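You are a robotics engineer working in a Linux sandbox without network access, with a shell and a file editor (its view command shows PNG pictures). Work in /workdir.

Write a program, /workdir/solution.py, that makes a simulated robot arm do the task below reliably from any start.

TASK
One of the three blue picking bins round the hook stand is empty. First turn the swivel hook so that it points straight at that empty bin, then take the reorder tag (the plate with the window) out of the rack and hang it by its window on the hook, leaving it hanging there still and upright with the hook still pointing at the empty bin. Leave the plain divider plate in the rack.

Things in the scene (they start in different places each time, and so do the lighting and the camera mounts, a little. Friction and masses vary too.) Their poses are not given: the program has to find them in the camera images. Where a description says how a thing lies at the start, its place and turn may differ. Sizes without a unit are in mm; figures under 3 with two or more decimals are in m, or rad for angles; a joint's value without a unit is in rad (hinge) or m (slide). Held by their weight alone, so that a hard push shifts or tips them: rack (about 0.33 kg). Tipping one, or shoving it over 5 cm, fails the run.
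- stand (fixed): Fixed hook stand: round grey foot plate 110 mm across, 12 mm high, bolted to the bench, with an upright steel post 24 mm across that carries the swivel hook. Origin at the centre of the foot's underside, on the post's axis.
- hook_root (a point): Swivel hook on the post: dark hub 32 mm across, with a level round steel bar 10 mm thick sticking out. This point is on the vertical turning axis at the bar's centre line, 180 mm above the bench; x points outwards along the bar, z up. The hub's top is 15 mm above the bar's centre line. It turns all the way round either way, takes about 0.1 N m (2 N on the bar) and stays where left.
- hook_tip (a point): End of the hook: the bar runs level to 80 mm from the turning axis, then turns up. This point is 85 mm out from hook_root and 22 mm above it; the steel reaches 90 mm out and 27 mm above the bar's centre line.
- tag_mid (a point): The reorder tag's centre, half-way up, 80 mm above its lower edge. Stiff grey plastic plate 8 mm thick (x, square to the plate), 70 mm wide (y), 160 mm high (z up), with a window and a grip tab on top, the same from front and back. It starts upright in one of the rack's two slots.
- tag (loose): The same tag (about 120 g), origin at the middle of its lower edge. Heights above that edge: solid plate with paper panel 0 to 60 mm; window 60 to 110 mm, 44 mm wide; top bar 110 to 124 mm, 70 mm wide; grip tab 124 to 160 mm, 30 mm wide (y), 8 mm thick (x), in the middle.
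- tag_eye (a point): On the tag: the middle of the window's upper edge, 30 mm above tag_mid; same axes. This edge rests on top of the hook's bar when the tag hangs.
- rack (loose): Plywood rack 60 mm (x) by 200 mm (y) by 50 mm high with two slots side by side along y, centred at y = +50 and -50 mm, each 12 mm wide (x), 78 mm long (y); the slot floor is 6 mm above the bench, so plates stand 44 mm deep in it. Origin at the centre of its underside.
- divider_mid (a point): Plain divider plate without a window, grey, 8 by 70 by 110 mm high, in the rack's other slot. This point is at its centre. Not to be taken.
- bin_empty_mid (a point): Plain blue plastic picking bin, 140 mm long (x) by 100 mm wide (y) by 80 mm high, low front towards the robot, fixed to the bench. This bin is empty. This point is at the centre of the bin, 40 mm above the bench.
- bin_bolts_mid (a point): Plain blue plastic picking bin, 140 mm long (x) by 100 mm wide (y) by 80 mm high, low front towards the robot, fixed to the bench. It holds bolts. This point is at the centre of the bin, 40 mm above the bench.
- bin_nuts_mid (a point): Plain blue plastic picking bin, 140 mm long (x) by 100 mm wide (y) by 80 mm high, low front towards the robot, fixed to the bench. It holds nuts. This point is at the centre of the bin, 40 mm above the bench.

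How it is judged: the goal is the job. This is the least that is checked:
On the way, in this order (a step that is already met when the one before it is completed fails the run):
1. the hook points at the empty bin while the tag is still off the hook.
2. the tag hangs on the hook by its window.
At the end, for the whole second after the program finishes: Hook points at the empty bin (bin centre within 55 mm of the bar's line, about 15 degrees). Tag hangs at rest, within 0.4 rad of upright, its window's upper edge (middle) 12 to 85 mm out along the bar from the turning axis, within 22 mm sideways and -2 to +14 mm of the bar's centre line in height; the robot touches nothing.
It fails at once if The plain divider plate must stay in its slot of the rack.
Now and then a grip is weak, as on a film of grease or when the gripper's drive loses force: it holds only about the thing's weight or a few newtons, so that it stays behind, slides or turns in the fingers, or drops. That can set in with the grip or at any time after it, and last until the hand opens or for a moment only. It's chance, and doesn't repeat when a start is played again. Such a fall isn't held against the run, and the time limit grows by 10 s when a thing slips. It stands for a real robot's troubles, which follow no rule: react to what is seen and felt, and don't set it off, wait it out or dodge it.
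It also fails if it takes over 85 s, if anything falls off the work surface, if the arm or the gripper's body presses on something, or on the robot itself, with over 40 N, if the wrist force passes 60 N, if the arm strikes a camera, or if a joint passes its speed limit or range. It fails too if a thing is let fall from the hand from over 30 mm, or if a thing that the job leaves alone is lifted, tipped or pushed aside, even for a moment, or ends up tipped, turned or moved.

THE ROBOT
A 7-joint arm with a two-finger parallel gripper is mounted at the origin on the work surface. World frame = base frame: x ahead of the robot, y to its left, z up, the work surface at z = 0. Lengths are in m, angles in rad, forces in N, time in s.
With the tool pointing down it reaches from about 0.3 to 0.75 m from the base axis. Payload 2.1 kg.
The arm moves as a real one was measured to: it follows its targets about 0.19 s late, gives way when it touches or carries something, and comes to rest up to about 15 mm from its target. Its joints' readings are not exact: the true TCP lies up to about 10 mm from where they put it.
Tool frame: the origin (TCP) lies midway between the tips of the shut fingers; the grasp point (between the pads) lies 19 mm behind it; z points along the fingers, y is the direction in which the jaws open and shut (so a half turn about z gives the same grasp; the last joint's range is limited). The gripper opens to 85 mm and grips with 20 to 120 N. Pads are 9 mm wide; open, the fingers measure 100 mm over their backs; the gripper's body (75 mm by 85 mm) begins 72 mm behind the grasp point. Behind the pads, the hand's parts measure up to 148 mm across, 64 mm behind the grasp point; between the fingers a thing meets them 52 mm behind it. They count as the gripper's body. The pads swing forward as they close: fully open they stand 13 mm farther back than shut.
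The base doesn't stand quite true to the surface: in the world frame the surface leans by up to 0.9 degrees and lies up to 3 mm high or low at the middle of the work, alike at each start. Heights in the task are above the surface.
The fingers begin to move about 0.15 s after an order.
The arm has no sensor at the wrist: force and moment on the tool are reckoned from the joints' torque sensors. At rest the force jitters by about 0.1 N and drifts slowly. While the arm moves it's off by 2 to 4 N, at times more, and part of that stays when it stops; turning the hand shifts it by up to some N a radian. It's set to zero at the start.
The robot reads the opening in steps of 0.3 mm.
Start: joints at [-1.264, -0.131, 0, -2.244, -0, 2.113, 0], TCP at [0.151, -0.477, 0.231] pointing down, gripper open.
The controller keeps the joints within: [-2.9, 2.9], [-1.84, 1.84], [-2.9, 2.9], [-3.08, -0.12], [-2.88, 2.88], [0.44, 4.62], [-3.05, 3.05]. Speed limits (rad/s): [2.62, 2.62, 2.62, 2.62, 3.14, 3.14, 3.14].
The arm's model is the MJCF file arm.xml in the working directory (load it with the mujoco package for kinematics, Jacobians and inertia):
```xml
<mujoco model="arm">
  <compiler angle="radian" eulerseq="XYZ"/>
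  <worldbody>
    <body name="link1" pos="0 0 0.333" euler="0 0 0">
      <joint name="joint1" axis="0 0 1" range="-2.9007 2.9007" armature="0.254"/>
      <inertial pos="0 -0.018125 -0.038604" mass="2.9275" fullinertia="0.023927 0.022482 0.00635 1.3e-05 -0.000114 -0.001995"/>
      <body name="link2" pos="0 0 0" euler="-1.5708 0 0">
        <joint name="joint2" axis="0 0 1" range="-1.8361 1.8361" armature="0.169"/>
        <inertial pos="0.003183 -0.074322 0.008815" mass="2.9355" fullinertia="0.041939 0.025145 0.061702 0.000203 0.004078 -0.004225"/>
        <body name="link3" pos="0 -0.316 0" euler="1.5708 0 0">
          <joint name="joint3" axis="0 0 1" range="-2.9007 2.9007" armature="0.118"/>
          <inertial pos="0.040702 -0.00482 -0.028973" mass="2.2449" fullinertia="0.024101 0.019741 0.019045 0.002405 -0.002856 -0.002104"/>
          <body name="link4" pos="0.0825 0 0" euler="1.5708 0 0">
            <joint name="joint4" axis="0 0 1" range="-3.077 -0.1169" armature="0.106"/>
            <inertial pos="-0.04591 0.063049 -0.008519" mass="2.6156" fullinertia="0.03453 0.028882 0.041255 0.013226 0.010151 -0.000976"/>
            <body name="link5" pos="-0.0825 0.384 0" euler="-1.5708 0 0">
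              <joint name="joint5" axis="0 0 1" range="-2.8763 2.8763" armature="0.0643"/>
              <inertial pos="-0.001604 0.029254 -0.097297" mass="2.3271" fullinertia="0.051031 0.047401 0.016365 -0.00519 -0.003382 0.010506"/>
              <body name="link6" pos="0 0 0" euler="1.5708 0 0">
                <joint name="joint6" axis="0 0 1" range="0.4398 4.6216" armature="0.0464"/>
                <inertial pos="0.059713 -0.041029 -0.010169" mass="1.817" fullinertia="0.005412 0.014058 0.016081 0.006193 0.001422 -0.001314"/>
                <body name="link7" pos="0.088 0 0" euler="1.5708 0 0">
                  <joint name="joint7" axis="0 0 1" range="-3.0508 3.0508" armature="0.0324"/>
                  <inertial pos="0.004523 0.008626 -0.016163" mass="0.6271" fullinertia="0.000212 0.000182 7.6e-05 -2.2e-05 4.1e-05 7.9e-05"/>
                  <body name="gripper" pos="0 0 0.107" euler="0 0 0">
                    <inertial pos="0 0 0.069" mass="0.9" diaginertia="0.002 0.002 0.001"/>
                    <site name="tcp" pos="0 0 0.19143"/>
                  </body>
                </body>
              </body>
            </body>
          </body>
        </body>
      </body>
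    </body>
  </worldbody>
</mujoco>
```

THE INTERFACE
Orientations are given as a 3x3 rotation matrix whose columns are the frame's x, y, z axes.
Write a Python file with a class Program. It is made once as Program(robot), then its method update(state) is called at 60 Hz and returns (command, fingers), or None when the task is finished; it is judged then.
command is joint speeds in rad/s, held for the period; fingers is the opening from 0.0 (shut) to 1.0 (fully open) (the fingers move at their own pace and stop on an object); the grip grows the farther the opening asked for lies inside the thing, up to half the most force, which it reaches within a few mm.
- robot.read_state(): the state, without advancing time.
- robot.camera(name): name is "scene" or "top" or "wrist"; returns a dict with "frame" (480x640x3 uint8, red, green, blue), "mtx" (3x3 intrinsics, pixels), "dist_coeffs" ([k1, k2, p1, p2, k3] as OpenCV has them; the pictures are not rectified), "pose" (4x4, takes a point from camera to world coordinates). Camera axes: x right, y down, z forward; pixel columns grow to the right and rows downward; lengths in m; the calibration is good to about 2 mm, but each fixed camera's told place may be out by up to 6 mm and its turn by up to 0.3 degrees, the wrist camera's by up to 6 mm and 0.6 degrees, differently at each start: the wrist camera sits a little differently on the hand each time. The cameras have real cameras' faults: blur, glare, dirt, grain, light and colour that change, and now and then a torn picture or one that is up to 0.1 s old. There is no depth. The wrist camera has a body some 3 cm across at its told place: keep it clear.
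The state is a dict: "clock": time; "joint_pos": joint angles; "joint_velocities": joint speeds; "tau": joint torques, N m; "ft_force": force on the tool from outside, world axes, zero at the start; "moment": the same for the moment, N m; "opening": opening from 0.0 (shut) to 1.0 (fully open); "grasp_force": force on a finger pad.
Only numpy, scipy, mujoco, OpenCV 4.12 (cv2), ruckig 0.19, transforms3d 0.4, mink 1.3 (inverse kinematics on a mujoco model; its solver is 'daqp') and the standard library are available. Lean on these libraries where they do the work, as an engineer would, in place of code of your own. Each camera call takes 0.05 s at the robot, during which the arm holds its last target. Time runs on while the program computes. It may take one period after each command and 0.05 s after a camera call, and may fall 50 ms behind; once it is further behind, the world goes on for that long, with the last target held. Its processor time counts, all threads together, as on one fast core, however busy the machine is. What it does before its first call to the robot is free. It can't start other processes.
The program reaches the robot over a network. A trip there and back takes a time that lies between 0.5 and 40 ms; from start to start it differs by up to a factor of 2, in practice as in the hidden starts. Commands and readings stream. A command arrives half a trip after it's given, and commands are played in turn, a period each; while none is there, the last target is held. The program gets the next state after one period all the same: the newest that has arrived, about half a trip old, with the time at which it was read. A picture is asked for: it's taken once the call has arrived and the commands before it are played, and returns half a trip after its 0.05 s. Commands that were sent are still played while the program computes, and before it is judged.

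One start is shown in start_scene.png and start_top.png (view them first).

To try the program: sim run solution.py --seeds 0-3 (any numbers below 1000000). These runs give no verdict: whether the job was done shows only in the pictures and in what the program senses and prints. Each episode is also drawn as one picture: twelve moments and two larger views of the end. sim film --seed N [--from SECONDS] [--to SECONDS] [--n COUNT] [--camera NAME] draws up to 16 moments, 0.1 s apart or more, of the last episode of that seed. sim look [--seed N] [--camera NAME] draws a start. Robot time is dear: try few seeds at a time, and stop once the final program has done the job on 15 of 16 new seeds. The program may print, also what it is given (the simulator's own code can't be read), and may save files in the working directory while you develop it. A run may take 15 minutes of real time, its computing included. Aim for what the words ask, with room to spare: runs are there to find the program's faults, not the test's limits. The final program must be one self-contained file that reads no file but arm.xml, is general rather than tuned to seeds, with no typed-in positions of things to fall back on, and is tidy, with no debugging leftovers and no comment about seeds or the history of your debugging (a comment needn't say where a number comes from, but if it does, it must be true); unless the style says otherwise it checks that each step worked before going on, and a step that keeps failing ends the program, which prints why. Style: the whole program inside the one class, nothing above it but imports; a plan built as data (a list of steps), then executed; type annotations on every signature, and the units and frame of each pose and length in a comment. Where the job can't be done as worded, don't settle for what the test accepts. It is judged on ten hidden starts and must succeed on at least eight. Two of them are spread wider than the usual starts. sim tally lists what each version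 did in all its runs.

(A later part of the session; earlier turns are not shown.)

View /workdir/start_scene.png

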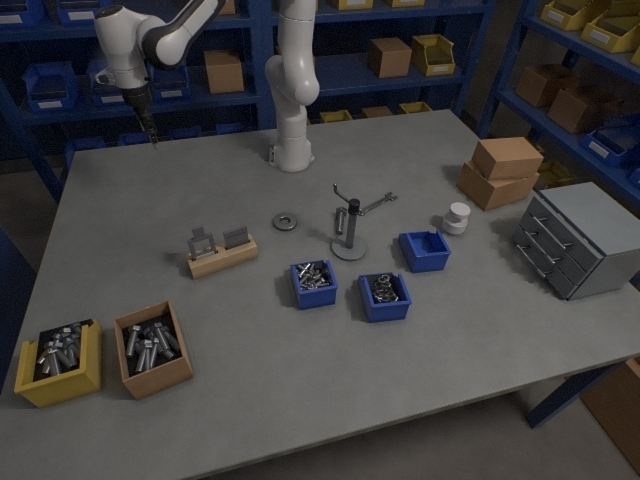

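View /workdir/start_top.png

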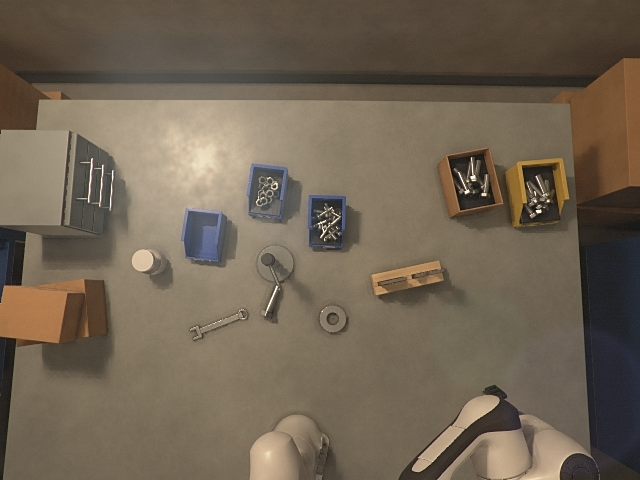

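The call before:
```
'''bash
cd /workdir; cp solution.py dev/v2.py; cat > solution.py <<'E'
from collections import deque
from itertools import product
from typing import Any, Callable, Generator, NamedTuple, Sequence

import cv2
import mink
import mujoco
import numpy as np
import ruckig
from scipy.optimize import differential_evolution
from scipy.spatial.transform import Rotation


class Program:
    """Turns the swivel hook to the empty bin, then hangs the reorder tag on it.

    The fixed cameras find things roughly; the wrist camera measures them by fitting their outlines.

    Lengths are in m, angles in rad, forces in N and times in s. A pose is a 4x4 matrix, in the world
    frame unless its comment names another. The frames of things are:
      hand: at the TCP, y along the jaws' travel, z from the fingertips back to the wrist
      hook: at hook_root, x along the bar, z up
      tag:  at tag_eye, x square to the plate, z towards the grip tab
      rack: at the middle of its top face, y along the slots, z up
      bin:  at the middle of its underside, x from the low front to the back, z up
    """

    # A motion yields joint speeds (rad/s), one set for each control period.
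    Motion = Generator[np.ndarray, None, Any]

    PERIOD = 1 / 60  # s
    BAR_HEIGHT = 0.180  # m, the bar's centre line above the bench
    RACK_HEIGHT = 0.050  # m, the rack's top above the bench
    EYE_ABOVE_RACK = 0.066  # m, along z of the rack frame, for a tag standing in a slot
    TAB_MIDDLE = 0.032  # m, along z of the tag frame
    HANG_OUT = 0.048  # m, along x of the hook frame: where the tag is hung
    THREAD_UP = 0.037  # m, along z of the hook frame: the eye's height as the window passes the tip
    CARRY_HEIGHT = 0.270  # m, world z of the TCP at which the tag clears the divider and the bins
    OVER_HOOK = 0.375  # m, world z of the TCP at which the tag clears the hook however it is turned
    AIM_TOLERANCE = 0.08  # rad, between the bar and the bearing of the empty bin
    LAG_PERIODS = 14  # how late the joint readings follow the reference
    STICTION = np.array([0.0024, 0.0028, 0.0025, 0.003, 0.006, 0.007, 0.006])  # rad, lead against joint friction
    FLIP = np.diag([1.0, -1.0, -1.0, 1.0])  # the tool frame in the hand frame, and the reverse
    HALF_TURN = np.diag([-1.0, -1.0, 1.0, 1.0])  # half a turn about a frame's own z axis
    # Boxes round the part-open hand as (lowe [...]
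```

    def measure_hook_and_bin(self, reach: float) -> None:
        """Measures both in one wrist view, so that the camera's errors drop out of the aim."""
        view = self.look("wrist")
        self.hook = self.fit_hook(view, reach, np.pi, free_height=True)
        self.hook_heights.append(self.hook[2, 3])
        self.hook[2, 3] = np.median(self.hook_heights)
        foot = (self.hook @ self.pose(z=-self.BAR_HEIGHT))[:3, 3]  # m, world frame
        guess = self.pose(*foot + [0, 0, self.BAR_HEIGHT]) @ self.bin_from_hook
        found, score = self.fit([view], self.bin_shape, guess, [0.015, 0.015, 0, 0.15, 0, 0], (4, 1.5), 0.006, 25)
        if score > 0.25:
            self.aim = self.azimuth(self.pose(*-foot) @ found)

    def aim_error(self) -> float:
        """The turn (rad, about world z) that the hook still needs."""
        return self.wrap(self.aim - self.yaw(self.hook))

    def by_hook(self, bearing: float, radius: float, height: float) -> np.ndarray:
        """An upright hand pose at a world bearing (rad), radius and height (m) from hook_root."""
        place = self.hook[:3, 3] + [radius * np.cos(bearing), radius * np.sin(bearing), height]
        return self.pose(*place, self.hand_yaw)

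    def eye_pose(self, out: float, up: float, aside: float = 0.0, turn: float = 0.0) -> np.ndarray:
        """An upright tag pose square to the bar; m in the hook frame, turned by an angle (rad)."""
        return self.level(self.hook) @ self.pose(yaw=turn) @ self.pose(out, aside, up)

    def on_bar(self, out: float, up: float, aside: float = 0.0, turn: float = 0.0) -> np.ndarray:
        """The hand pose that puts the held tag at eye_pose."""
        return self.eye_pose(out, up, aside, turn) @ np.linalg.inv(self.hold)

    def thread_height(self) -> float:
        """The eye's height (m, hook frame); after misses that no slip explains, higher and then lower."""
        return self.THREAD_UP + (0.0, 0.007, -0.007)[self.thread_misses % 3]

    # ------------------------------------------------------------------ the tag

    def find_tag_in_rack(self) -> Motion:
        """Looks at the rack from the side and then from above; returns whether the tag stands in it."""
        yaw = self.yaw(self.rack) + np.pi / 2
        yaw += np.pi * (abs(self.wrap(yaw - self.hand_yaw)) > np.pi / 2)
        yaw += np.pi * (abs(self.wrap(yaw - self.azimuth(self.rack))) > 2.6)
        self.grip = self.pose(z=0.012, yaw=np.pi / 2 * np.sign(np.sin(self.hand_yaw - self.aim)))  # m, tag frame
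        self.rack = self.pose(*self.rack[:3, 3], yaw - self.yaw(self.grip))
        yield from self.move(self.pose(*self.rack[:2, 3], 0.25, yaw) @ self.pose(0.04, 0.11), 0.45)
        yield from self.settle()
        view = self.look("wrist")
        rack, score = self.fit([view], self.rack_shape, self.rack, [0.025, 0.025, 0.006, 0.15, 0.02, 0.02],
                               (5, 2, 0), 0.006, 25)
        if score < 0.5:
            raise self.Failure("the wrist camera does not see the rack")
        self.rack = rack
        slots = [self.level(rack) @ self.pose(y=y, z=self.EYE_ABOVE_RACK) for y in (0.05, -0.05)]
        tags, scores = zip(*(self.fit([view], self.tag_head, slot, [0.007, 0.005, 0, 0.04, 0.04, 0], (1.5, 0))
                             for slot in slots))
        best = int(np.argmax(scores))
        if scores[best] < max(0.45, scores[1 - best] + 0.1):
            return False
        self.divider = slots[1 - best]

        yield from self.move(self.level(tags[best]) @ self.pose(z=0.065) @ self.grip, 0.25)
        yield from self.settle()
        view = self.look("wrist")
        self.rack, _ = self.fit([view], self.rack_shape, rack, [0.007, 0.007, 0.003, 0.02, 0, 0], (2, 0), 0.006)
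        guess = self.rack @ np.linalg.inv(rack) @ tags[best]
        self.tag = self.level(self.fit([view], self.racked_tag, guess, [0.003, 0.002, 0, 0.02, 0.02, 0], (1.5, 0))[0])
        return True

    def find_fallen_tag(self) -> Motion:
        """Finds the tag by what has changed on the bench, measures it close up and approaches it."""
        yield from self.rise(0.26)
        yield from self.move(self.pose(z=0.03) @ self.home, 0.55)
        yield from self.settle(0.02)
        tag = self.search_bench()

        # Two wrist views, from either side of the plate if it stands or of its long axis if it lies.
        across = tag[:2, 0] if abs(tag[2, 0]) < 0.8 else tag[:2, 1]
        middle = tag @ self.pose(z=-0.03)
        yaw = self.azimuth(middle) + self.wrap(2 * (np.arctan2(-across[0], across[1]) - self.azimuth(middle))) / 2
        views = []
        for side in np.array([-0.1, 0.1]) * np.sign(np.cos(yaw - self.azimuth(middle)) + 1e-9):
            hand = self.pose(*middle[:2, 3], 0.26, yaw) @ self.pose(0.04, side)
            hand[:2, 3] *= min(1.0, 0.72 / np.linalg.norm(hand[:2, 3]))
            yield from self.move(hand, 0.5)
            yield from self.settle()
            views.append(self.look("wrist"))
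        fits = [self.fit(views, self.tag_shape, tag, [0.012, 0.012, 0.012, 0.15, 0.12, 0.12], (blur, 1.5, 0.7), crowd=25)
                for blur in (5, 3)]
        tag, score = fits[np.argmax([score for _, score in fits])]
        if score < 0.25:
            raise self.Failure("the wrist camera does not see the fallen tag")
        self.tag, self.grip = self.choose_grip(tag)
        for hand in self.approach(self.tag @ self.grip):
            yield from self.move(hand, 0.25, 12.0)
        yield from self.settle()

    def search_bench(self) -> np.ndarray:
        """The resting tag pose that best explains the new edges in the fixed cameras' pictures."""
        views = {name: self.look(name) for name in self.first_views}
        x, y = np.mgrid[-0.3:0.3:0.006, -0.3:0.3:0.006]
        cells = np.dstack([x + self.left_at[0], y + self.left_at[1], np.full_like(x, 0.035)])  # m, world frame
        weights = np.prod([view.sample(view.keep_changes(self.first_views[name]), cells) + 1e-3
                           for name, view in views.items()], axis=0).ravel().astype(float) ** 2
        views = list(views.values())

        # A third of the guesses lie flat, a third stand on an edge and a third lean.
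        count = 40000
        yaws, rolls = self.rng.uniform(-np.pi, np.pi, (2, 3 * count))
        leans = np.r_[np.full(count, np.pi / 2), np.zeros(count), self.rng.uniform(0, np.pi / 2, count)]
        places = self.rng.choice(cells.reshape(-1, 3), 3 * count, p=weights / weights.sum())
        poses = self.frames(np.c_[places, yaws, leans, rolls / 1.5]) @ self.pose(z=0.03)
        poses[:, 2, 3] += 0.004 - (poses[:, 2, :3] @ self.tag_corners.T).min(1) - poses[:, 2, 3]

        score = self.scorer(views, self.flat_tag, np.eye(4), 0.009)
        scores = np.concatenate([score(batch, 2.0) for batch in np.split(poses, 60)])
        poses = poses[np.argsort(-scores)[:400]]
        for size, blur, kept in ((1.0, 2.0, 300), (0.8, 1.5, 200), (0.6, 1.5, 120), (0.5, 1.0, 60), (0.3, 1.0, 4)):
            steps = self.rng.normal(size=(len(poses) * 40, 6)) * [0.007, 0.007, 0.007, 0.12, 0.1, 0.1] * size
            steps[::40] = 0
            trials = poses.repeat(40, 0) @ self.frames(steps)
            scores = score(trials, blur).reshape(-1, 40)
            poses = trials[scores.argmax(1) + 40 * np.arange(len(poses))][np.argsort(-scores.max(1))[:kept]]
        fits = [self.fit(views, self.tag_shape, pose, [0.007, 0.007, 0.007, 0.12, 0.1, 0.1], (1.0, 0)) for pose in poses]
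        tag, score = fits[np.argmax([score for _, score in fits])]
        if score < 0.2:
            raise self.Failure("the fixed cameras do not see the fallen tag")
        return tag

    def choose_grip(self, tag: np.ndarray) -> tuple[np.ndarray, np.ndarray]:
        """The tag's pose, one way round or the other, and a hand pose (m, tag frame) to pick and hang it with."""
        obstacles = self.obstacles()
        options = []
        for flipped, yaw, lean, depth in product((tag, tag @ self.HALF_TURN), np.arange(4) * np.pi / 2,
                                                 np.radians(np.arange(-75, 76, 15)), (0.016, 0.008, 0.0)):
            grip = self.pose(z=self.TAB_MIDDLE, yaw=yaw, pitch=lean) @ self.pose(z=-depth)
            pick, hang = flipped @ grip, self.eye_pose(self.HANG_OUT, 0.005) @ grip
            if self.tilt(pick) > 1.15 or (depth == 0 and not self.grips_edges(grip)):
                continue
            room = min(self.clearance(pick, obstacles), self.clearance(hang, obstacles) + 0.02, 0.015)
            if room > 0:
                cost = self.tilt(pick) ** 2 + lean ** 2 + 0.5 * self.grips_edges(grip) - 40 * depth - 100 * room
                options.append((cost, flipped, grip))
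        for index in np.argsort([cost for cost, _, _ in options])[:24]:
            _, flipped, grip = options[index]
            pick, show = flipped @ grip, self.show_pose(np.linalg.inv(grip))
            hang = self.eye_pose(self.HANG_OUT, 0.005) @ grip
            if self.can_follow([*self.approach(pick), pick, self.lifted(pick), self.lifted(show), show, hang]):
                return flipped, grip
        raise self.Failure("the tag lies where the hand cannot take it")

    def obstacles(self) -> np.ndarray:
        """Points along the edges of the things on the bench; m, world frame."""
        top_to_arm = self.pose(*self.hook[:3, 3] - self.seen_stand["top"])
        things = [(self.bin_shape, top_to_arm @ pose) for pose in self.bins]
        things += [(self.stand_and_bar, self.hook), (self.rack_shape, self.rack), (self.divider_shape, self.divider)]
        eye = np.array([0.3, 0.3, 1.0])  # m, each thing's frame
        return np.vstack([self.outline(shape, eye, 0.008)[0] @ pose[:3, :3].T + pose[:3, 3] for shape, pose in things])

    def clearance(self, hand: np.ndarray, obstacles: np.ndarray) -> float:
        """The room (m) between the hand at a pose and the obstacles (m, world frame); negative in the bench."""
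        middles, halves = self.HAND_BOXES.mean(1), np.diff(self.HAND_BOXES, axis=1)[:, 0] / 2
        lowest = hand[2, 3] + middles @ hand[2, :3] - halves @ np.abs(hand[2, :3])
        if lowest[:2].min() < -0.004 or lowest[2:].min() < 0.008:
            return -1.0
        points = (obstacles - hand[:3, 3]) @ hand[:3, :3]
        return (np.abs(points[:, None] - middles) - halves).max(2).min()

    def approach(self, hand: np.ndarray) -> list[np.ndarray]:
        """Hand poses that lead down to 60 mm short of a grip."""
        near = hand @ self.pose(z=0.06)
        return [self.pose(z=max(0.0, 0.26 - near[2, 3])) @ near, near]

    def lifted(self, hand: np.ndarray) -> np.ndarray:
        """The hand pose raised above the hook, and moved to at least 130 mm from the post."""
        away = (hand - self.hook)[:2, 3]
        shift = away * max(0.0, 0.13 / np.linalg.norm(away) - 1)
        return self.pose(*shift, self.OVER_HOOK - hand[2, 3]) @ hand

    def show_pose(self, hold: np.ndarray) -> np.ndarray:
        """The hand pose in front of the hook at which the scene camera sees the held tag's face."""
        tag = self.eye_pose(0.13, 0.07)
        askew = self.wrap(self.yaw(tag) - self.azimuth(self.pose(*-tag[:3, 3]) @ self.first_views["scene"].pose))
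        turn = 0.0 if self.grips_edges(np.linalg.inv(hold)) else np.clip(askew, -0.8, 0.8) - askew
        return tag @ self.pose(yaw=turn) @ np.linalg.inv(hold)

    def measure_hold(self, wrist: View) -> None:
        """Updates the hold if the tag has slid or turned between the pads."""
        tab = self.pose(z=self.TAB_MIDDLE)  # m, tag frame
        expected = self.hand() @ self.hold
        if self.grips_edges(np.linalg.inv(self.hold)):
            # Held by the tab's edges, the tag faces the wrist camera and can swing about the jaws' axis.
            swings = expected @ tab @ self.frames(np.outer(np.linspace(-0.8, 0.8, 41), [0, 0, 0, 0, 1, 0]))
            swings = swings @ np.linalg.inv(tab)
            guess = swings[np.argmax(self.scorer([wrist], self.tag_shape, expected, 0.004)(swings, 4.0))]
            tag, score = self.fit([wrist], self.tag_shape, guess, [0.008, 0.003, 0.012, 0.04, 0.15, 0.04], (4, 1.5, 0), crowd=25)
            if score > 0.35:
                self.hold = np.linalg.inv(self.hand()) @ tag
            return
        tag, score = self.fit([self.look("scene")], self.tag_shape, expected @ self.pose(z=-0.014),
                              [0, 0.018, 0.022, 0, 0, 0.35], (1.5, 0), 0.002, 70)
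        slip = np.linalg.inv(expected @ tab) @ tag @ tab  # m, the frame of the tab's expected middle
        # What lies within the scene camera's error is not taken for a slip.
        slide = slip[2, 3] - np.clip(slip[2, 3], -0.003, 0.003)
        roll = np.arctan2(slip[2, 1], slip[2, 2]) * (abs(slip[2, 1]) > 0.04)
        if score > 0.4:
            self.hold = self.hold @ tab @ self.pose(z=slide, roll=roll) @ np.linalg.inv(tab)
            if abs(slide) > 0.003 or roll:
                print(f"{self.state['clock']:.1f} s: the tag has slid {-1000 * slide:.0f} mm and turned {np.degrees(roll):.0f} degrees.")
                self.thread_misses = 0

    @staticmethod
    def grips_edges(grip: np.ndarray) -> bool:
        """Whether a hand pose (tag frame) takes the tab by its edges rather than by its faces."""
        return abs(grip[1, 1]) > 0.7

    # ------------------------------------------------------------------ motion

    def start_servo(self) -> None:
        self.target = np.array(self.state["joint_pos"])  # rad, the sum of the speeds sent so far
        self.reference.update(self.target)
        self.elbow_task.set_target(self.target)
        self.references = deque([self.target] * self.LAG_PERIODS, self.LAG_PERIODS + 1)
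        self.trim = np.zeros(7)  # rad, the summed joint error
        self.drag = np.zeros(7)  # -1 to 1, the way each joint last moved
        self.goal = self.hand()  # the hand pose wanted now; m, world frame
        self.home = self.hand()  # a hand pose clear of the fixed cameras' sight; m, world frame

    def hand(self) -> np.ndarray:
        """The hand's pose by the joint readings."""
        self.scratch.update(np.array(self.state["joint_pos"]))
        return self.scratch.get_transform_frame_to_world("tcp", "site").as_matrix() @ self.FLIP

    def force(self) -> np.ndarray:
        """The force on the hand without its spikes; N, world axes."""
        return np.median(self.forces, axis=0)

    def step_towards(self, joints: mink.Configuration, hand: np.ndarray, limit: float) -> np.ndarray:
        """Moves the joints towards a hand pose by at most a limit (rad); returns the step."""
        self.reach_task.set_target(mink.SE3.from_matrix(hand @ self.FLIP))
        step = mink.solve_ik(joints, [self.reach_task, self.elbow_task], 1.0, "daqp", 1e-6, limits=self.limits)
        step /= max(1.0, np.abs(step).max() / limit)
        joints.integrate_inplace(step, 1.0)
        return step

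    def can_follow(self, poses: list[np.ndarray]) -> bool:
        """Whether the joints can take the hand from the goal along straight lines through the poses."""
        self.scratch.update(self.reference.q)
        for start, end in zip([self.goal] + poses, poses):
            line = self.line(start, end)
            for share in np.linspace(0, 1, 3 + int(self.extent(start, end, 0.25) / 0.012)):
                self.step_towards(self.scratch, line(share), 0.09)
                if np.linalg.norm(self.reach_task.compute_error(self.scratch) * [1, 1, 1, 0.2, 0.2, 0.2]) > 0.005:
                    return False
        return True

    def servo(self) -> np.ndarray:
        """Joint speeds (rad/s) for one period towards the goal, making up for the joints' friction."""
        if self.hold is not None and self.state["opening"] < 0.03:
            self.left_at, self.hold = (self.hand() @ self.hold)[:3, 3], None
            raise self.TagLost("the tag has left the fingers")
        step = self.step_towards(self.reference, self.goal, 1.8 * self.PERIOD)
        self.references.append(self.reference.q)
        error = self.references[0] - self.state["joint_pos"]
        if np.abs(self.references[-1] - self.references[0]).max() < 0.03:
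            self.trim = np.clip(self.trim + self.PERIOD * np.clip(error, -0.012, 0.012), -0.02, 0.02)
        self.drag = np.clip(self.drag + step / 0.0012, -1, 1)
        lead = 0.055 * step / self.PERIOD + self.STICTION * self.drag
        wanted = self.reference.q + lead + np.clip(error, -0.04, 0.04) + self.trim
        speeds = np.clip((wanted - self.target) / self.PERIOD, -2.1, 2.1)
        self.target = self.target + speeds * self.PERIOD
        return speeds

    def pause(self, seconds: float) -> Motion:
        for _ in range(round(seconds / self.PERIOD)):
            yield self.servo()

    def settle(self, tolerance: float = 0.004) -> Motion:
        """Waits, up to 1.3 s, until the hand rests within a tolerance (m) of the goal."""
        recent = deque(maxlen=9)  # m, world frame
        for _ in range(80):
            yield self.servo()
            recent.append(self.hand()[:3, 3])
            still = len(recent) == recent.maxlen and np.linalg.norm(recent[-1] - recent[0]) < 0.0007
            if still and np.linalg.norm(recent[-1] - self.goal[:3, 3]) < tolerance:
                return

    def follow(self, path: Callable[[float], np.ndarray], length: float, speed: float, acceleration: float,
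               force_limit: float) -> Motion:
        """Runs along a path of hand poses of a length (m), and stops if the force changes by the limit (N)."""
        length = max(length, 1e-4)
        profile = ruckig.InputParameter(1)
        profile.current_position, profile.target_position = [0.0], [length]
        profile.max_velocity, profile.max_acceleration, profile.max_jerk = [speed], [acceleration], [8 * acceleration]
        timing = ruckig.Trajectory(1)
        ruckig.Ruckig(1).calculate(profile, timing)
        rest = self.force()
        for time in np.arange(self.PERIOD, timing.duration + self.PERIOD, self.PERIOD):
            if np.linalg.norm(self.force() - rest) > force_limit:
                self.goal = self.hand()
                yield from self.pause(0.3)
                raise self.Failure("the hand ran into something")
            self.goal = path(np.clip(timing.at_time(min(time, timing.duration))[0][0] / length, 0, 1))
            yield self.servo()

    def move(self, hand: np.ndarray, speed: float, force_limit: float = 20.0) -> Motion:
        """Moves straight to a hand pose at a speed (m/s)."""
        length = self.extent(self.goal, hand, speed)
        yield from self.follow(self.line(self.goal, hand), length, speed, min(0.9, 4 * speed), force_limit)

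    def rise(self, height: float, speed: float = 0.2, force_limit: float = 20.0) -> Motion:
        """Moves straight up if the TCP is below a height (m, world z)."""
        if self.goal[2, 3] < height:
            yield from self.move(self.pose(z=height - self.goal[2, 3]) @ self.goal, speed, force_limit)

    def open_and_rise(self, height: float = 0.225) -> Motion:
        """Frees the fingers, rises to a height (m, world z) and only there opens them wide."""
        self.hold = None
        if self.state["opening"] < 0.9 and self.goal[2, 3] < height:
            self.fingers = min(1.0, self.state["opening"] + 0.2)
            yield from self.pause(0.3)
        if self.tilt(self.goal) > 0.2:
            yield from self.move(self.goal @ self.pose(z=0.05), 0.15)
        yield from self.rise(height)
        self.fingers = 1.0

    def lower_to_touch(self, depth: float) -> Motion:
        """Creeps down by at most a depth (m) and stops where something bears the hand."""
        rest, step = self.force()[2], 0.02 * self.PERIOD
        for _ in range(round(depth / step)):
            self.goal = self.pose(z=-step) @ self.goal
            yield self.servo()
            if self.force()[2] - rest > 2.5:
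                self.goal[2, 3] = self.hand()[2, 3]
                return

    # ------------------------------------------------------------------ geometry

    @staticmethod
    def frames(coordinates: np.ndarray) -> np.ndarray:
        """Poses from rows of x, y, z (m) and yaw, pitch, roll (rad)."""
        poses = np.zeros(coordinates.shape[:-1] + (4, 4))
        poses[..., :3, :3] = Rotation.from_euler("ZYX", coordinates[..., 3:]).as_matrix()
        poses[..., :3, 3] = coordinates[..., :3]
        poses[..., 3, 3] = 1
        return poses

    def pose(self, x: float = 0, y: float = 0, z: float = 0, yaw: float = 0, pitch: float = 0,
             roll: float = 0) -> np.ndarray:
        """One pose; m and rad, in whatever frame it is applied to."""
        return self.frames(np.array([x, y, z, yaw, pitch, roll], float))

    @staticmethod
    def wrap(angle: float) -> float:
        return (angle + np.pi) % (2 * np.pi) - np.pi

    @staticmethod
    def yaw(pose: np.ndarray) -> float:
        """The pose's twist about z, with its tilt taken out."""
        return np.arctan2(pose[1, 0] - pose[0, 1], pose[0, 0] + pose[1, 1])

    @staticmethod
    def tilt(pose: np.ndarray) -> float:
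        """The angle between the pose's z axis and the vertical."""
        return np.arccos(np.clip(pose[2, 2], -1, 1))

    @staticmethod
    def azimuth(pose: np.ndarray) -> float:
        """The bearing of the pose's place from its frame's origin."""
        return np.arctan2(pose[1, 3], pose[0, 3])

    def level(self, pose: np.ndarray) -> np.ndarray:
        return self.pose(*pose[:3, 3], self.yaw(pose))

    def coordinates(self, hand: np.ndarray) -> np.ndarray:
        """Place (m, world frame), tilt vector and yaw (rad), the yaw unwrapped to suit the last joint's range."""
        tilt = Rotation.from_matrix(hand[:3, :3] @ self.level(hand)[:3, :3].T).as_rotvec()
        return np.r_[hand[:3, 3], tilt[:2], self.azimuth(hand) + self.wrap(self.yaw(hand) - self.azimuth(hand))]

    def line(self, start: np.ndarray, end: np.ndarray) -> Callable[[float], np.ndarray]:
        """The straight path between two hand poses, as a function of the share travelled."""
        first, last = self.coordinates(start), self.coordinates(end)

        def path(share: float) -> np.ndarray:
            x, y, z, tilt_x, tilt_y, yaw = first + share * (last - first)
            pose = self.pose(x, y, z, yaw)
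            pose[:3, :3] = Rotation.from_rotvec([tilt_x, tilt_y, 0]).as_matrix() @ pose[:3, :3]
            return pose

        return path

    def extent(self, start: np.ndarray, end: np.ndarray, speed: float) -> float:
        """A line's length (m), stretched so that at a speed (m/s) the hand does not turn too fast."""
        change = self.coordinates(end) - self.coordinates(start)
        turn = max(abs(change[5]) / 1.2, np.linalg.norm(change[3:5]) / 0.7)  # s
        return max(np.linalg.norm(change[:3]), turn * min(speed, 0.35))

    # ------------------------------------------------------------------ shapes

    def prism(self, ring: Any, start: Sequence[float], end: Sequence[float], across: Sequence[float],
              smooth: bool = False, caps: tuple[bool, bool] = (True, True)) -> Prism:
        """Sweeps an anticlockwise ring, its first coordinate along `across`, from start to end (m)."""
        axis = np.subtract(end, start)
        corners = np.array(ring) @ np.array([across, np.cross(axis / np.linalg.norm(axis), across)])
        return self.Prism(corners + start, corners + end, smooth, caps)

    def plate(self, bottom: float, half_thickness: float = 0.004) -> Shape:
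        """The tag from a height (m, tag frame) upwards."""
        half = [(0.035, bottom), (0.035, 0.014), (0.015, 0.014), (0.015, 0.05)]
        rim = half + [(-y, z) for y, z in reversed(half)]
        window = [(0.022, -0.05), (-0.022, -0.05), (-0.022, 0), (0.022, 0)]
        paper = [(0.028, -0.088), (0.028, -0.055), (-0.028, -0.055), (-0.028, -0.088)]
        rings = (rim, window, paper) if bottom < -0.088 else (rim, window)
        blocks = [(-0.035, 0.035, bottom, -0.05), (-0.035, -0.022, bottom, 0.014), (0.022, 0.035, bottom, 0.014),
                  (-0.035, 0.035, 0, 0.014), (-0.015, 0.015, 0, 0.05)]
        return self.Shape([self.prism(ring, (-half_thickness, 0, 0), (half_thickness, 0, 0), (0, 1, 0)) for ring in rings],
                          [((-half_thickness, y0, z0), (half_thickness, y1, z1)) for y0, y1, z0, z1 in blocks])

    def build_shapes(self) -> None:
        """The outlines of the things; m, each in its own frame."""
        angles = np.linspace(0, 2 * np.pi, 32, endpoint=False)
        circle, square = np.c_[np.cos(angles), np.sin(angles)], np.array([(1, 1), (-1, 1), (-1, -1), (1, -1)])
        x, y = (1, 0, 0), (0, 1, 0)
        no_rim, lower_rim, upper_rim = (False, False), (True, False), (False, True)

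        # The foot's and the hub's rims are chamfered, so they show a little inside their full radius.
        hub = [((-0.013, -0.013, -0.03), (0.013, 0.013, 0.014))]
        self.stand = self.Shape([
            self.prism(0.0542 * circle, (0, 0, -0.18), (0, 0, -0.168), x, True, upper_rim),
            self.prism(0.012 * circle, (0, 0, -0.168), (0, 0, -0.035), x, True, lower_rim),
            self.prism(0.0157 * circle, (0, 0, -0.015), (0, 0, 0.015), x, True, upper_rim)], hub)
        self.bar = self.Shape([
            self.prism(0.005 * circle, (0.018, 0, 0), (0.08, 0, 0), y, True, no_rim),
            self.prism(0.005 * circle, (0.08, 0, 0), (0.085, 0, 0.022), y, True, no_rim),
            self.prism(0.005 * circle, (0.085, 0, 0.0219), (0.085, 0, 0.022), x, True, upper_rim)], hub)
        self.stand_and_bar = self.Shape(self.stand.prisms + self.bar.prisms, hub)

        side = [(-0.07, 0), (0.07, 0), (0.07, 0.08), (-0.02, 0.08), (-0.07, 0.04)]
        self.bin_shape = self.Shape([self.prism(side, (0, 0.05, 0), (0, -0.05, 0), x)])
        self.rack_shape = self.Shape([self.prism(square * (0.03, 0.1), (0, 0, -0.05), (0, 0, 0), x)])
        self.divider_shape = self.Shape([self.prism(square * (0.004, 0.035), (0, 0, -0.066), (0, 0, 0), x)])
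        self.pads = self.Shape([self.prism(square * (0.004, 0.0005), (0, jaw, 0.016), (0, jaw, 0.056), x, True)
                                for jaw in (0.043, -0.043)])

        self.tag_shape, self.racked_tag = self.plate(-0.11), self.plate(-self.EYE_ABOVE_RACK)
        self.tag_corners = self.tag_shape.prisms[0].start * (0, 1, 1)
        # The tag's outline alone, the same from every side; and the part of it that is taller than the divider.
        self.flat_tag = self.Shape([prism._replace(caps=upper_rim) for prism in self.plate(-0.11, 1e-5).prisms])
        below_head = ((-0.005, -0.04, -0.07), (0.005, 0.04, 0.005))
        self.tag_head = self.Shape(self.racked_tag.prisms, [*self.racked_tag.solids, below_head])

    # ------------------------------------------------------------------ vision

    def look(self, camera: str) -> View:
        """The median of three pictures, with the camera's pose corrected as far as is known."""
        shots = [self.robot.camera(camera) for _ in range(3)]
        pose = np.array(shots[1]["pose"])
        if camera == "wrist":
            pose = pose @ self.mount
        elif camera in self.seen_stand:
            pose[:3, 3] += self.hook[:3, 3] - self.seen_stand[camera]
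        return self.View(shots, pose)

    @staticmethod
    def outline(shape: Shape, eye: np.ndarray, spacing: float) -> tuple[np.ndarray, np.ndarray]:
        """Points along the edges that show from an eye, and the edges' directions; m, the shape's frame."""
        lines = []
        for start, end, smooth, caps in shape.prisms:
            axis = end[0] - start[0]
            facing = np.sum((eye - start) * np.cross(np.roll(start, -1, 0) - start, axis), axis=1) > 0
            before = np.roll(facing, 1)
            lines.append(np.stack([start, end], 1)[facing != before if smooth else facing | before])
            for ring, outwards, drawn in ((start, -axis, caps[0]), (end, axis, caps[1])):
                if drawn:
                    lines.append(np.stack([ring, np.roll(ring, -1, 0)], 1)[facing | ((eye - ring[0]) @ outwards > 0)])
        tails, heads = np.concatenate(lines).transpose(1, 0, 2)
        lengths = np.linalg.norm(heads - tails, axis=1)
        ends = np.r_[0, np.cumsum(lengths)]
        stations = np.arange(spacing / 2, ends[-1], spacing)
        which = np.searchsorted(ends, stations) - 1
        directions = ((heads - tails) / lengths[:, None])[which]
        points = tails[which] + directions * (stations - ends[which])[:, None]
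        seen = np.ones(len(points), bool)
        for low, high in shape.solids:
            walls = np.array([np.add(low, 1e-4), np.subtract(high, 1e-4)])
            crossings = (walls[:, None] - points) / (eye - points + 1e-9)
            seen &= crossings.min(0).max(1).clip(0) > crossings.max(0).min(1)
        return points[seen], directions[seen]

    def scorer(self, views: list[View], shape: Shape, near: np.ndarray,
               spacing: float) -> Callable[[np.ndarray, float], np.ndarray]:
        """A function that rates poses near a given one: about 1 where the outline lies on edges, 0 by chance."""
        samples = []
        for view in views:
            points, directions = self.outline(shape, (np.linalg.inv(near) @ view.pose)[:3, 3], spacing)
            both = np.vstack([points, points + 0.002 * directions])
            samples.append(np.c_[both, np.ones(len(both))].T.astype(np.float32))

        def score(poses: np.ndarray, blur: float) -> np.ndarray:
            total = np.zeros(len(poses))
            for view, sample in zip(views, samples):
                cameras = (view.mtx @ np.linalg.inv(view.pose)[:3] @ poses).astype(np.float32)
                rays = (cameras.reshape(-1, 4) @ sample).reshape(len(poses), 3, 2, -1)
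                u, v = rays[:, 0] / rays[:, 2], rays[:, 1] / rays[:, 2]
                du, dv = u[:, 1] - u[:, 0], v[:, 1] - v[:, 0]
                length = np.sqrt(du * du + dv * dv) + 1e-6
                edge = cv2.remap(view.edges(blur), u[:, 0].copy(), v[:, 0].copy(), cv2.INTER_LINEAR)
                match = (edge[..., 0] * (dv * dv - du * du) - 2 * edge[..., 1] * du * dv) / length
                total += match.sum(1) / length.sum(1)
            return total / len(views)

        return score

    def fit(self, views: list[View], shape: Shape, guess: np.ndarray, span: Sequence[float], blurs: Sequence[float],
            spacing: float = 0.004, crowd: int = 14) -> tuple[np.ndarray, float]:
        """The best pose and its score, within a span (x, y, z in m; yaw, pitch, roll in rad; the guess's frame).

        Each blur (pixels) is one pass, which searches less widely than the one before.
        """
        axes = np.diag(span)[np.flatnonzero(span)]

        def cost(shifts: np.ndarray) -> np.ndarray:
            return -score(guess @ self.frames(shifts.T @ axes), blur)

        for blur in blurs:
            score = self.scorer(views, shape, guess, spacing)
            best = differential_evolution(
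                cost, [(-1, 1)] * len(axes), popsize=crowd, maxiter=22, tol=0, mutation=(0.4, 0.8), recombination=0.9,
                seed=self.rng, polish=False, x0=np.zeros(len(axes)), updating="deferred", vectorized=True)
            guess, axes = guess @ self.frames(best.x @ axes), 0.3 * axes
        return guess, -best.fun

    def find_rectangles(self, paint: np.ndarray, grid: np.ndarray, size: tuple[float, float], count: int,
                        reach: float) -> list[np.ndarray]:
        """Poses on the bench of the best painted rectangles of a size (m), within a reach (m) of the base."""
        x, y = np.mgrid[-26:27, -26:27] * 0.005
        yaws = np.radians(np.arange(-90, 90, 10))
        responses = []
        for yaw in yaws:
            along, across = x * np.cos(yaw) + y * np.sin(yaw), y * np.cos(yaw) - x * np.sin(yaw)
            outside = np.maximum(abs(along) - size[0] / 2, abs(across) - size[1] / 2)
            rim, surround = (outside > -0.02) & (outside < 0), (outside > 0.008) & (outside < 0.025)
            responses.append(cv2.filter2D(paint, -1, rim / rim.sum() - 1.5 * surround / surround.sum()))
        responses = np.dstack(responses)
        responses[np.hypot(grid[..., 0], grid[..., 1]) > reach] = 0
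        found = []
        for _ in range(count):
            row, column, turn = np.unravel_index(responses.argmax(), responses.shape)
            if responses[row, column, turn] < 0.2:
                raise self.Failure("the top camera does not see the three bins and the rack")
            found.append(self.pose(*grid[row, column, :2], yaw=yaws[turn]))
            responses[np.linalg.norm(grid - grid[row, column], axis=2) < 0.1] = 0
        return found
E
cat > dev/off.py <<'E'
import sys,os,time; sys.path.insert(0,'dev')
from rep import *
def replay(D):
    Q=Program(None);Q.state=D['L'][0]['st'];Q.forces.append(np.zeros(3));Q.start_servo();Q.queue=[0,1,2]
    class R:
        n=0
        def camera(s,name):
            S=D['S'][Q.queue[0]];assert S['cam']==name;s.n+=1
            if s.n%3==0: Q.queue.pop(0)
            return S['shots'][0]
    Q.robot=R();list(Q.survey());return Q
if __name__=='__main__':
  ims=[]
  for n in ('780814','498884','460580'):
    D=load(n);Q=replay(D);N=len(D['S']);a0=Q.aim
    Q.queue=[3];Q.measure_hook_and_bin(.03);a1=Q.aim;Q.queue=[4];Q.measure_hook_and_bin(.008);print('aim',np.degrees([a0,a1,Q.aim]),six(Q.hook))
    v=view(D,4);im=img(v);foot=(Q.hook@Q.pose(z=-.18))[:3,3];T,s=Q.fit([v],Q.bin_shape,Q.pose(*foot+[0,0,.18])@Q.bin_from_hook,[0.015, 0.015, 0, 0.15, 0, 0], (4, 1.5), 0.006, 25);draw(v,Q.bin_shape,T,im);draw(v,Q.stand_and_bar,Q.hook,im);ims.append(im);print('bin',s)
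    Q.left_at=D['S'][N-3]['hand'][:3,3]*[1.05,1.05,1]+[0,.05,0]
    for k in range(3):
        Q.queue=[N-2,N-1];t=time.process_time();T=Q.search_bench();print(six(T),round(time.process_time()-t,2))
    V=[view(D,N-4),view(D,N-3)];T2,s=Q.fit(V,Q.tag_shape,T,[0.012, 0.012, 0.012, 0.15, 0.12, 0.12], (5, 1.5, 0.7), crowd=25);print(six(T2),s)
    v=view(D,N-1);im=img(v,2);draw(v,Q.tag_shape,T,im,2);ims.append(im[200:680,300:940])
    im=img(V[1]);draw(V[1],Q.tag_shape,T2,im);ims.append(im)
    Q.rack=D['S'][-1]['rack'];Q.divider=Q.rack@Q.pose(y=.05*(-1 if n=='460580' else 1),z=.066)
    Q.reference.update(np.array([l for l in D['L'] if l['st']['clock']<=D['S'][N-3]['t']][-1]['st']['joint_pos']));Q.goal=D['S'][N-3]['hand'];t=time.process_time()
    try: tg,g=Q.choose_grip(T2);print('grip',six(g),six(tg@g),np.degrees(Q.tilt(tg@g)),time.process_time()-t)
    except Q.Failure as e: print(e)
  tile(ims,3)
E
OMP_NUM_THREADS=1 timeout 300 python3 dev/off.py
```

View /workdir/m1.png

```text
aim [-46.6831 -47.4715 -49.0905] [499.1, 149.7, 183.5, -51.1, -0.5, 0.7]
bin 0.5553250312805176
[507.9, 29.2, 124.7, 127.8, -1.0, -9.1] 1.0
[502.4, 24.9, 124.7, 127.4, -0.7, -1.4] 0.92
[502.4, 24.9, 124.5, 127.3, -0.7, -1.5] 0.9
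[509.5, 9.8, 117.1, 128.0, -7.3, -11.2] 0.5372839719057083
grip [0.0, 0.0, 16.0, 90.0, 0.0, 0.0] [508.2, 6.4, 132.6, -143.4, 11.1, -7.4] 13.340342993507058 0.11403768600000053
aim [-44.5156 -45.7452 -45.2179] [530.9, 44.7, 181.2, -47.1, -0.6, 0.4]
bin 0.5123664140701294
[479.4, -154.6, 31.9, 135.5, 2.2, -90.1] 0.91
[480.6, -153.3, 31.1, -44.7, -2.5, 90.3] 0.87
[479.7, -154.4, 30.5, 135.4, 2.2, -90.9] 0.89
[480.5, -156.5, 16.1, 133.1, -4.9, -91.2] 0.4361279606819153
the tag lies where the hand cannot take it
aim [64.3083 62.9101 62.7154] [526.1, 58.7, 179.3, 62.1, -0.5, -1.1]
bin 0.594032883644104
[327.3, -377.7, 123.3, 143.9, 5.2, 12.0] 0.95
[429.1, -314.0, 88.4, -73.8, 15.4, -45.9] 0.91
[327.1, -379.1, 121.8, 143.6, 5.2, 12.9] 0.93
[328.7, -367.1, 101.9, 134.5, 11.3, 2.3] 0.16612723469734192
grip [0.0, 0.0, 16.0, 90.0, 0.0, 0.0] [327.0, -364.4, 117.5, -136.0, -2.3, 11.3] 11.545634448267627 0.1206788930000009
```

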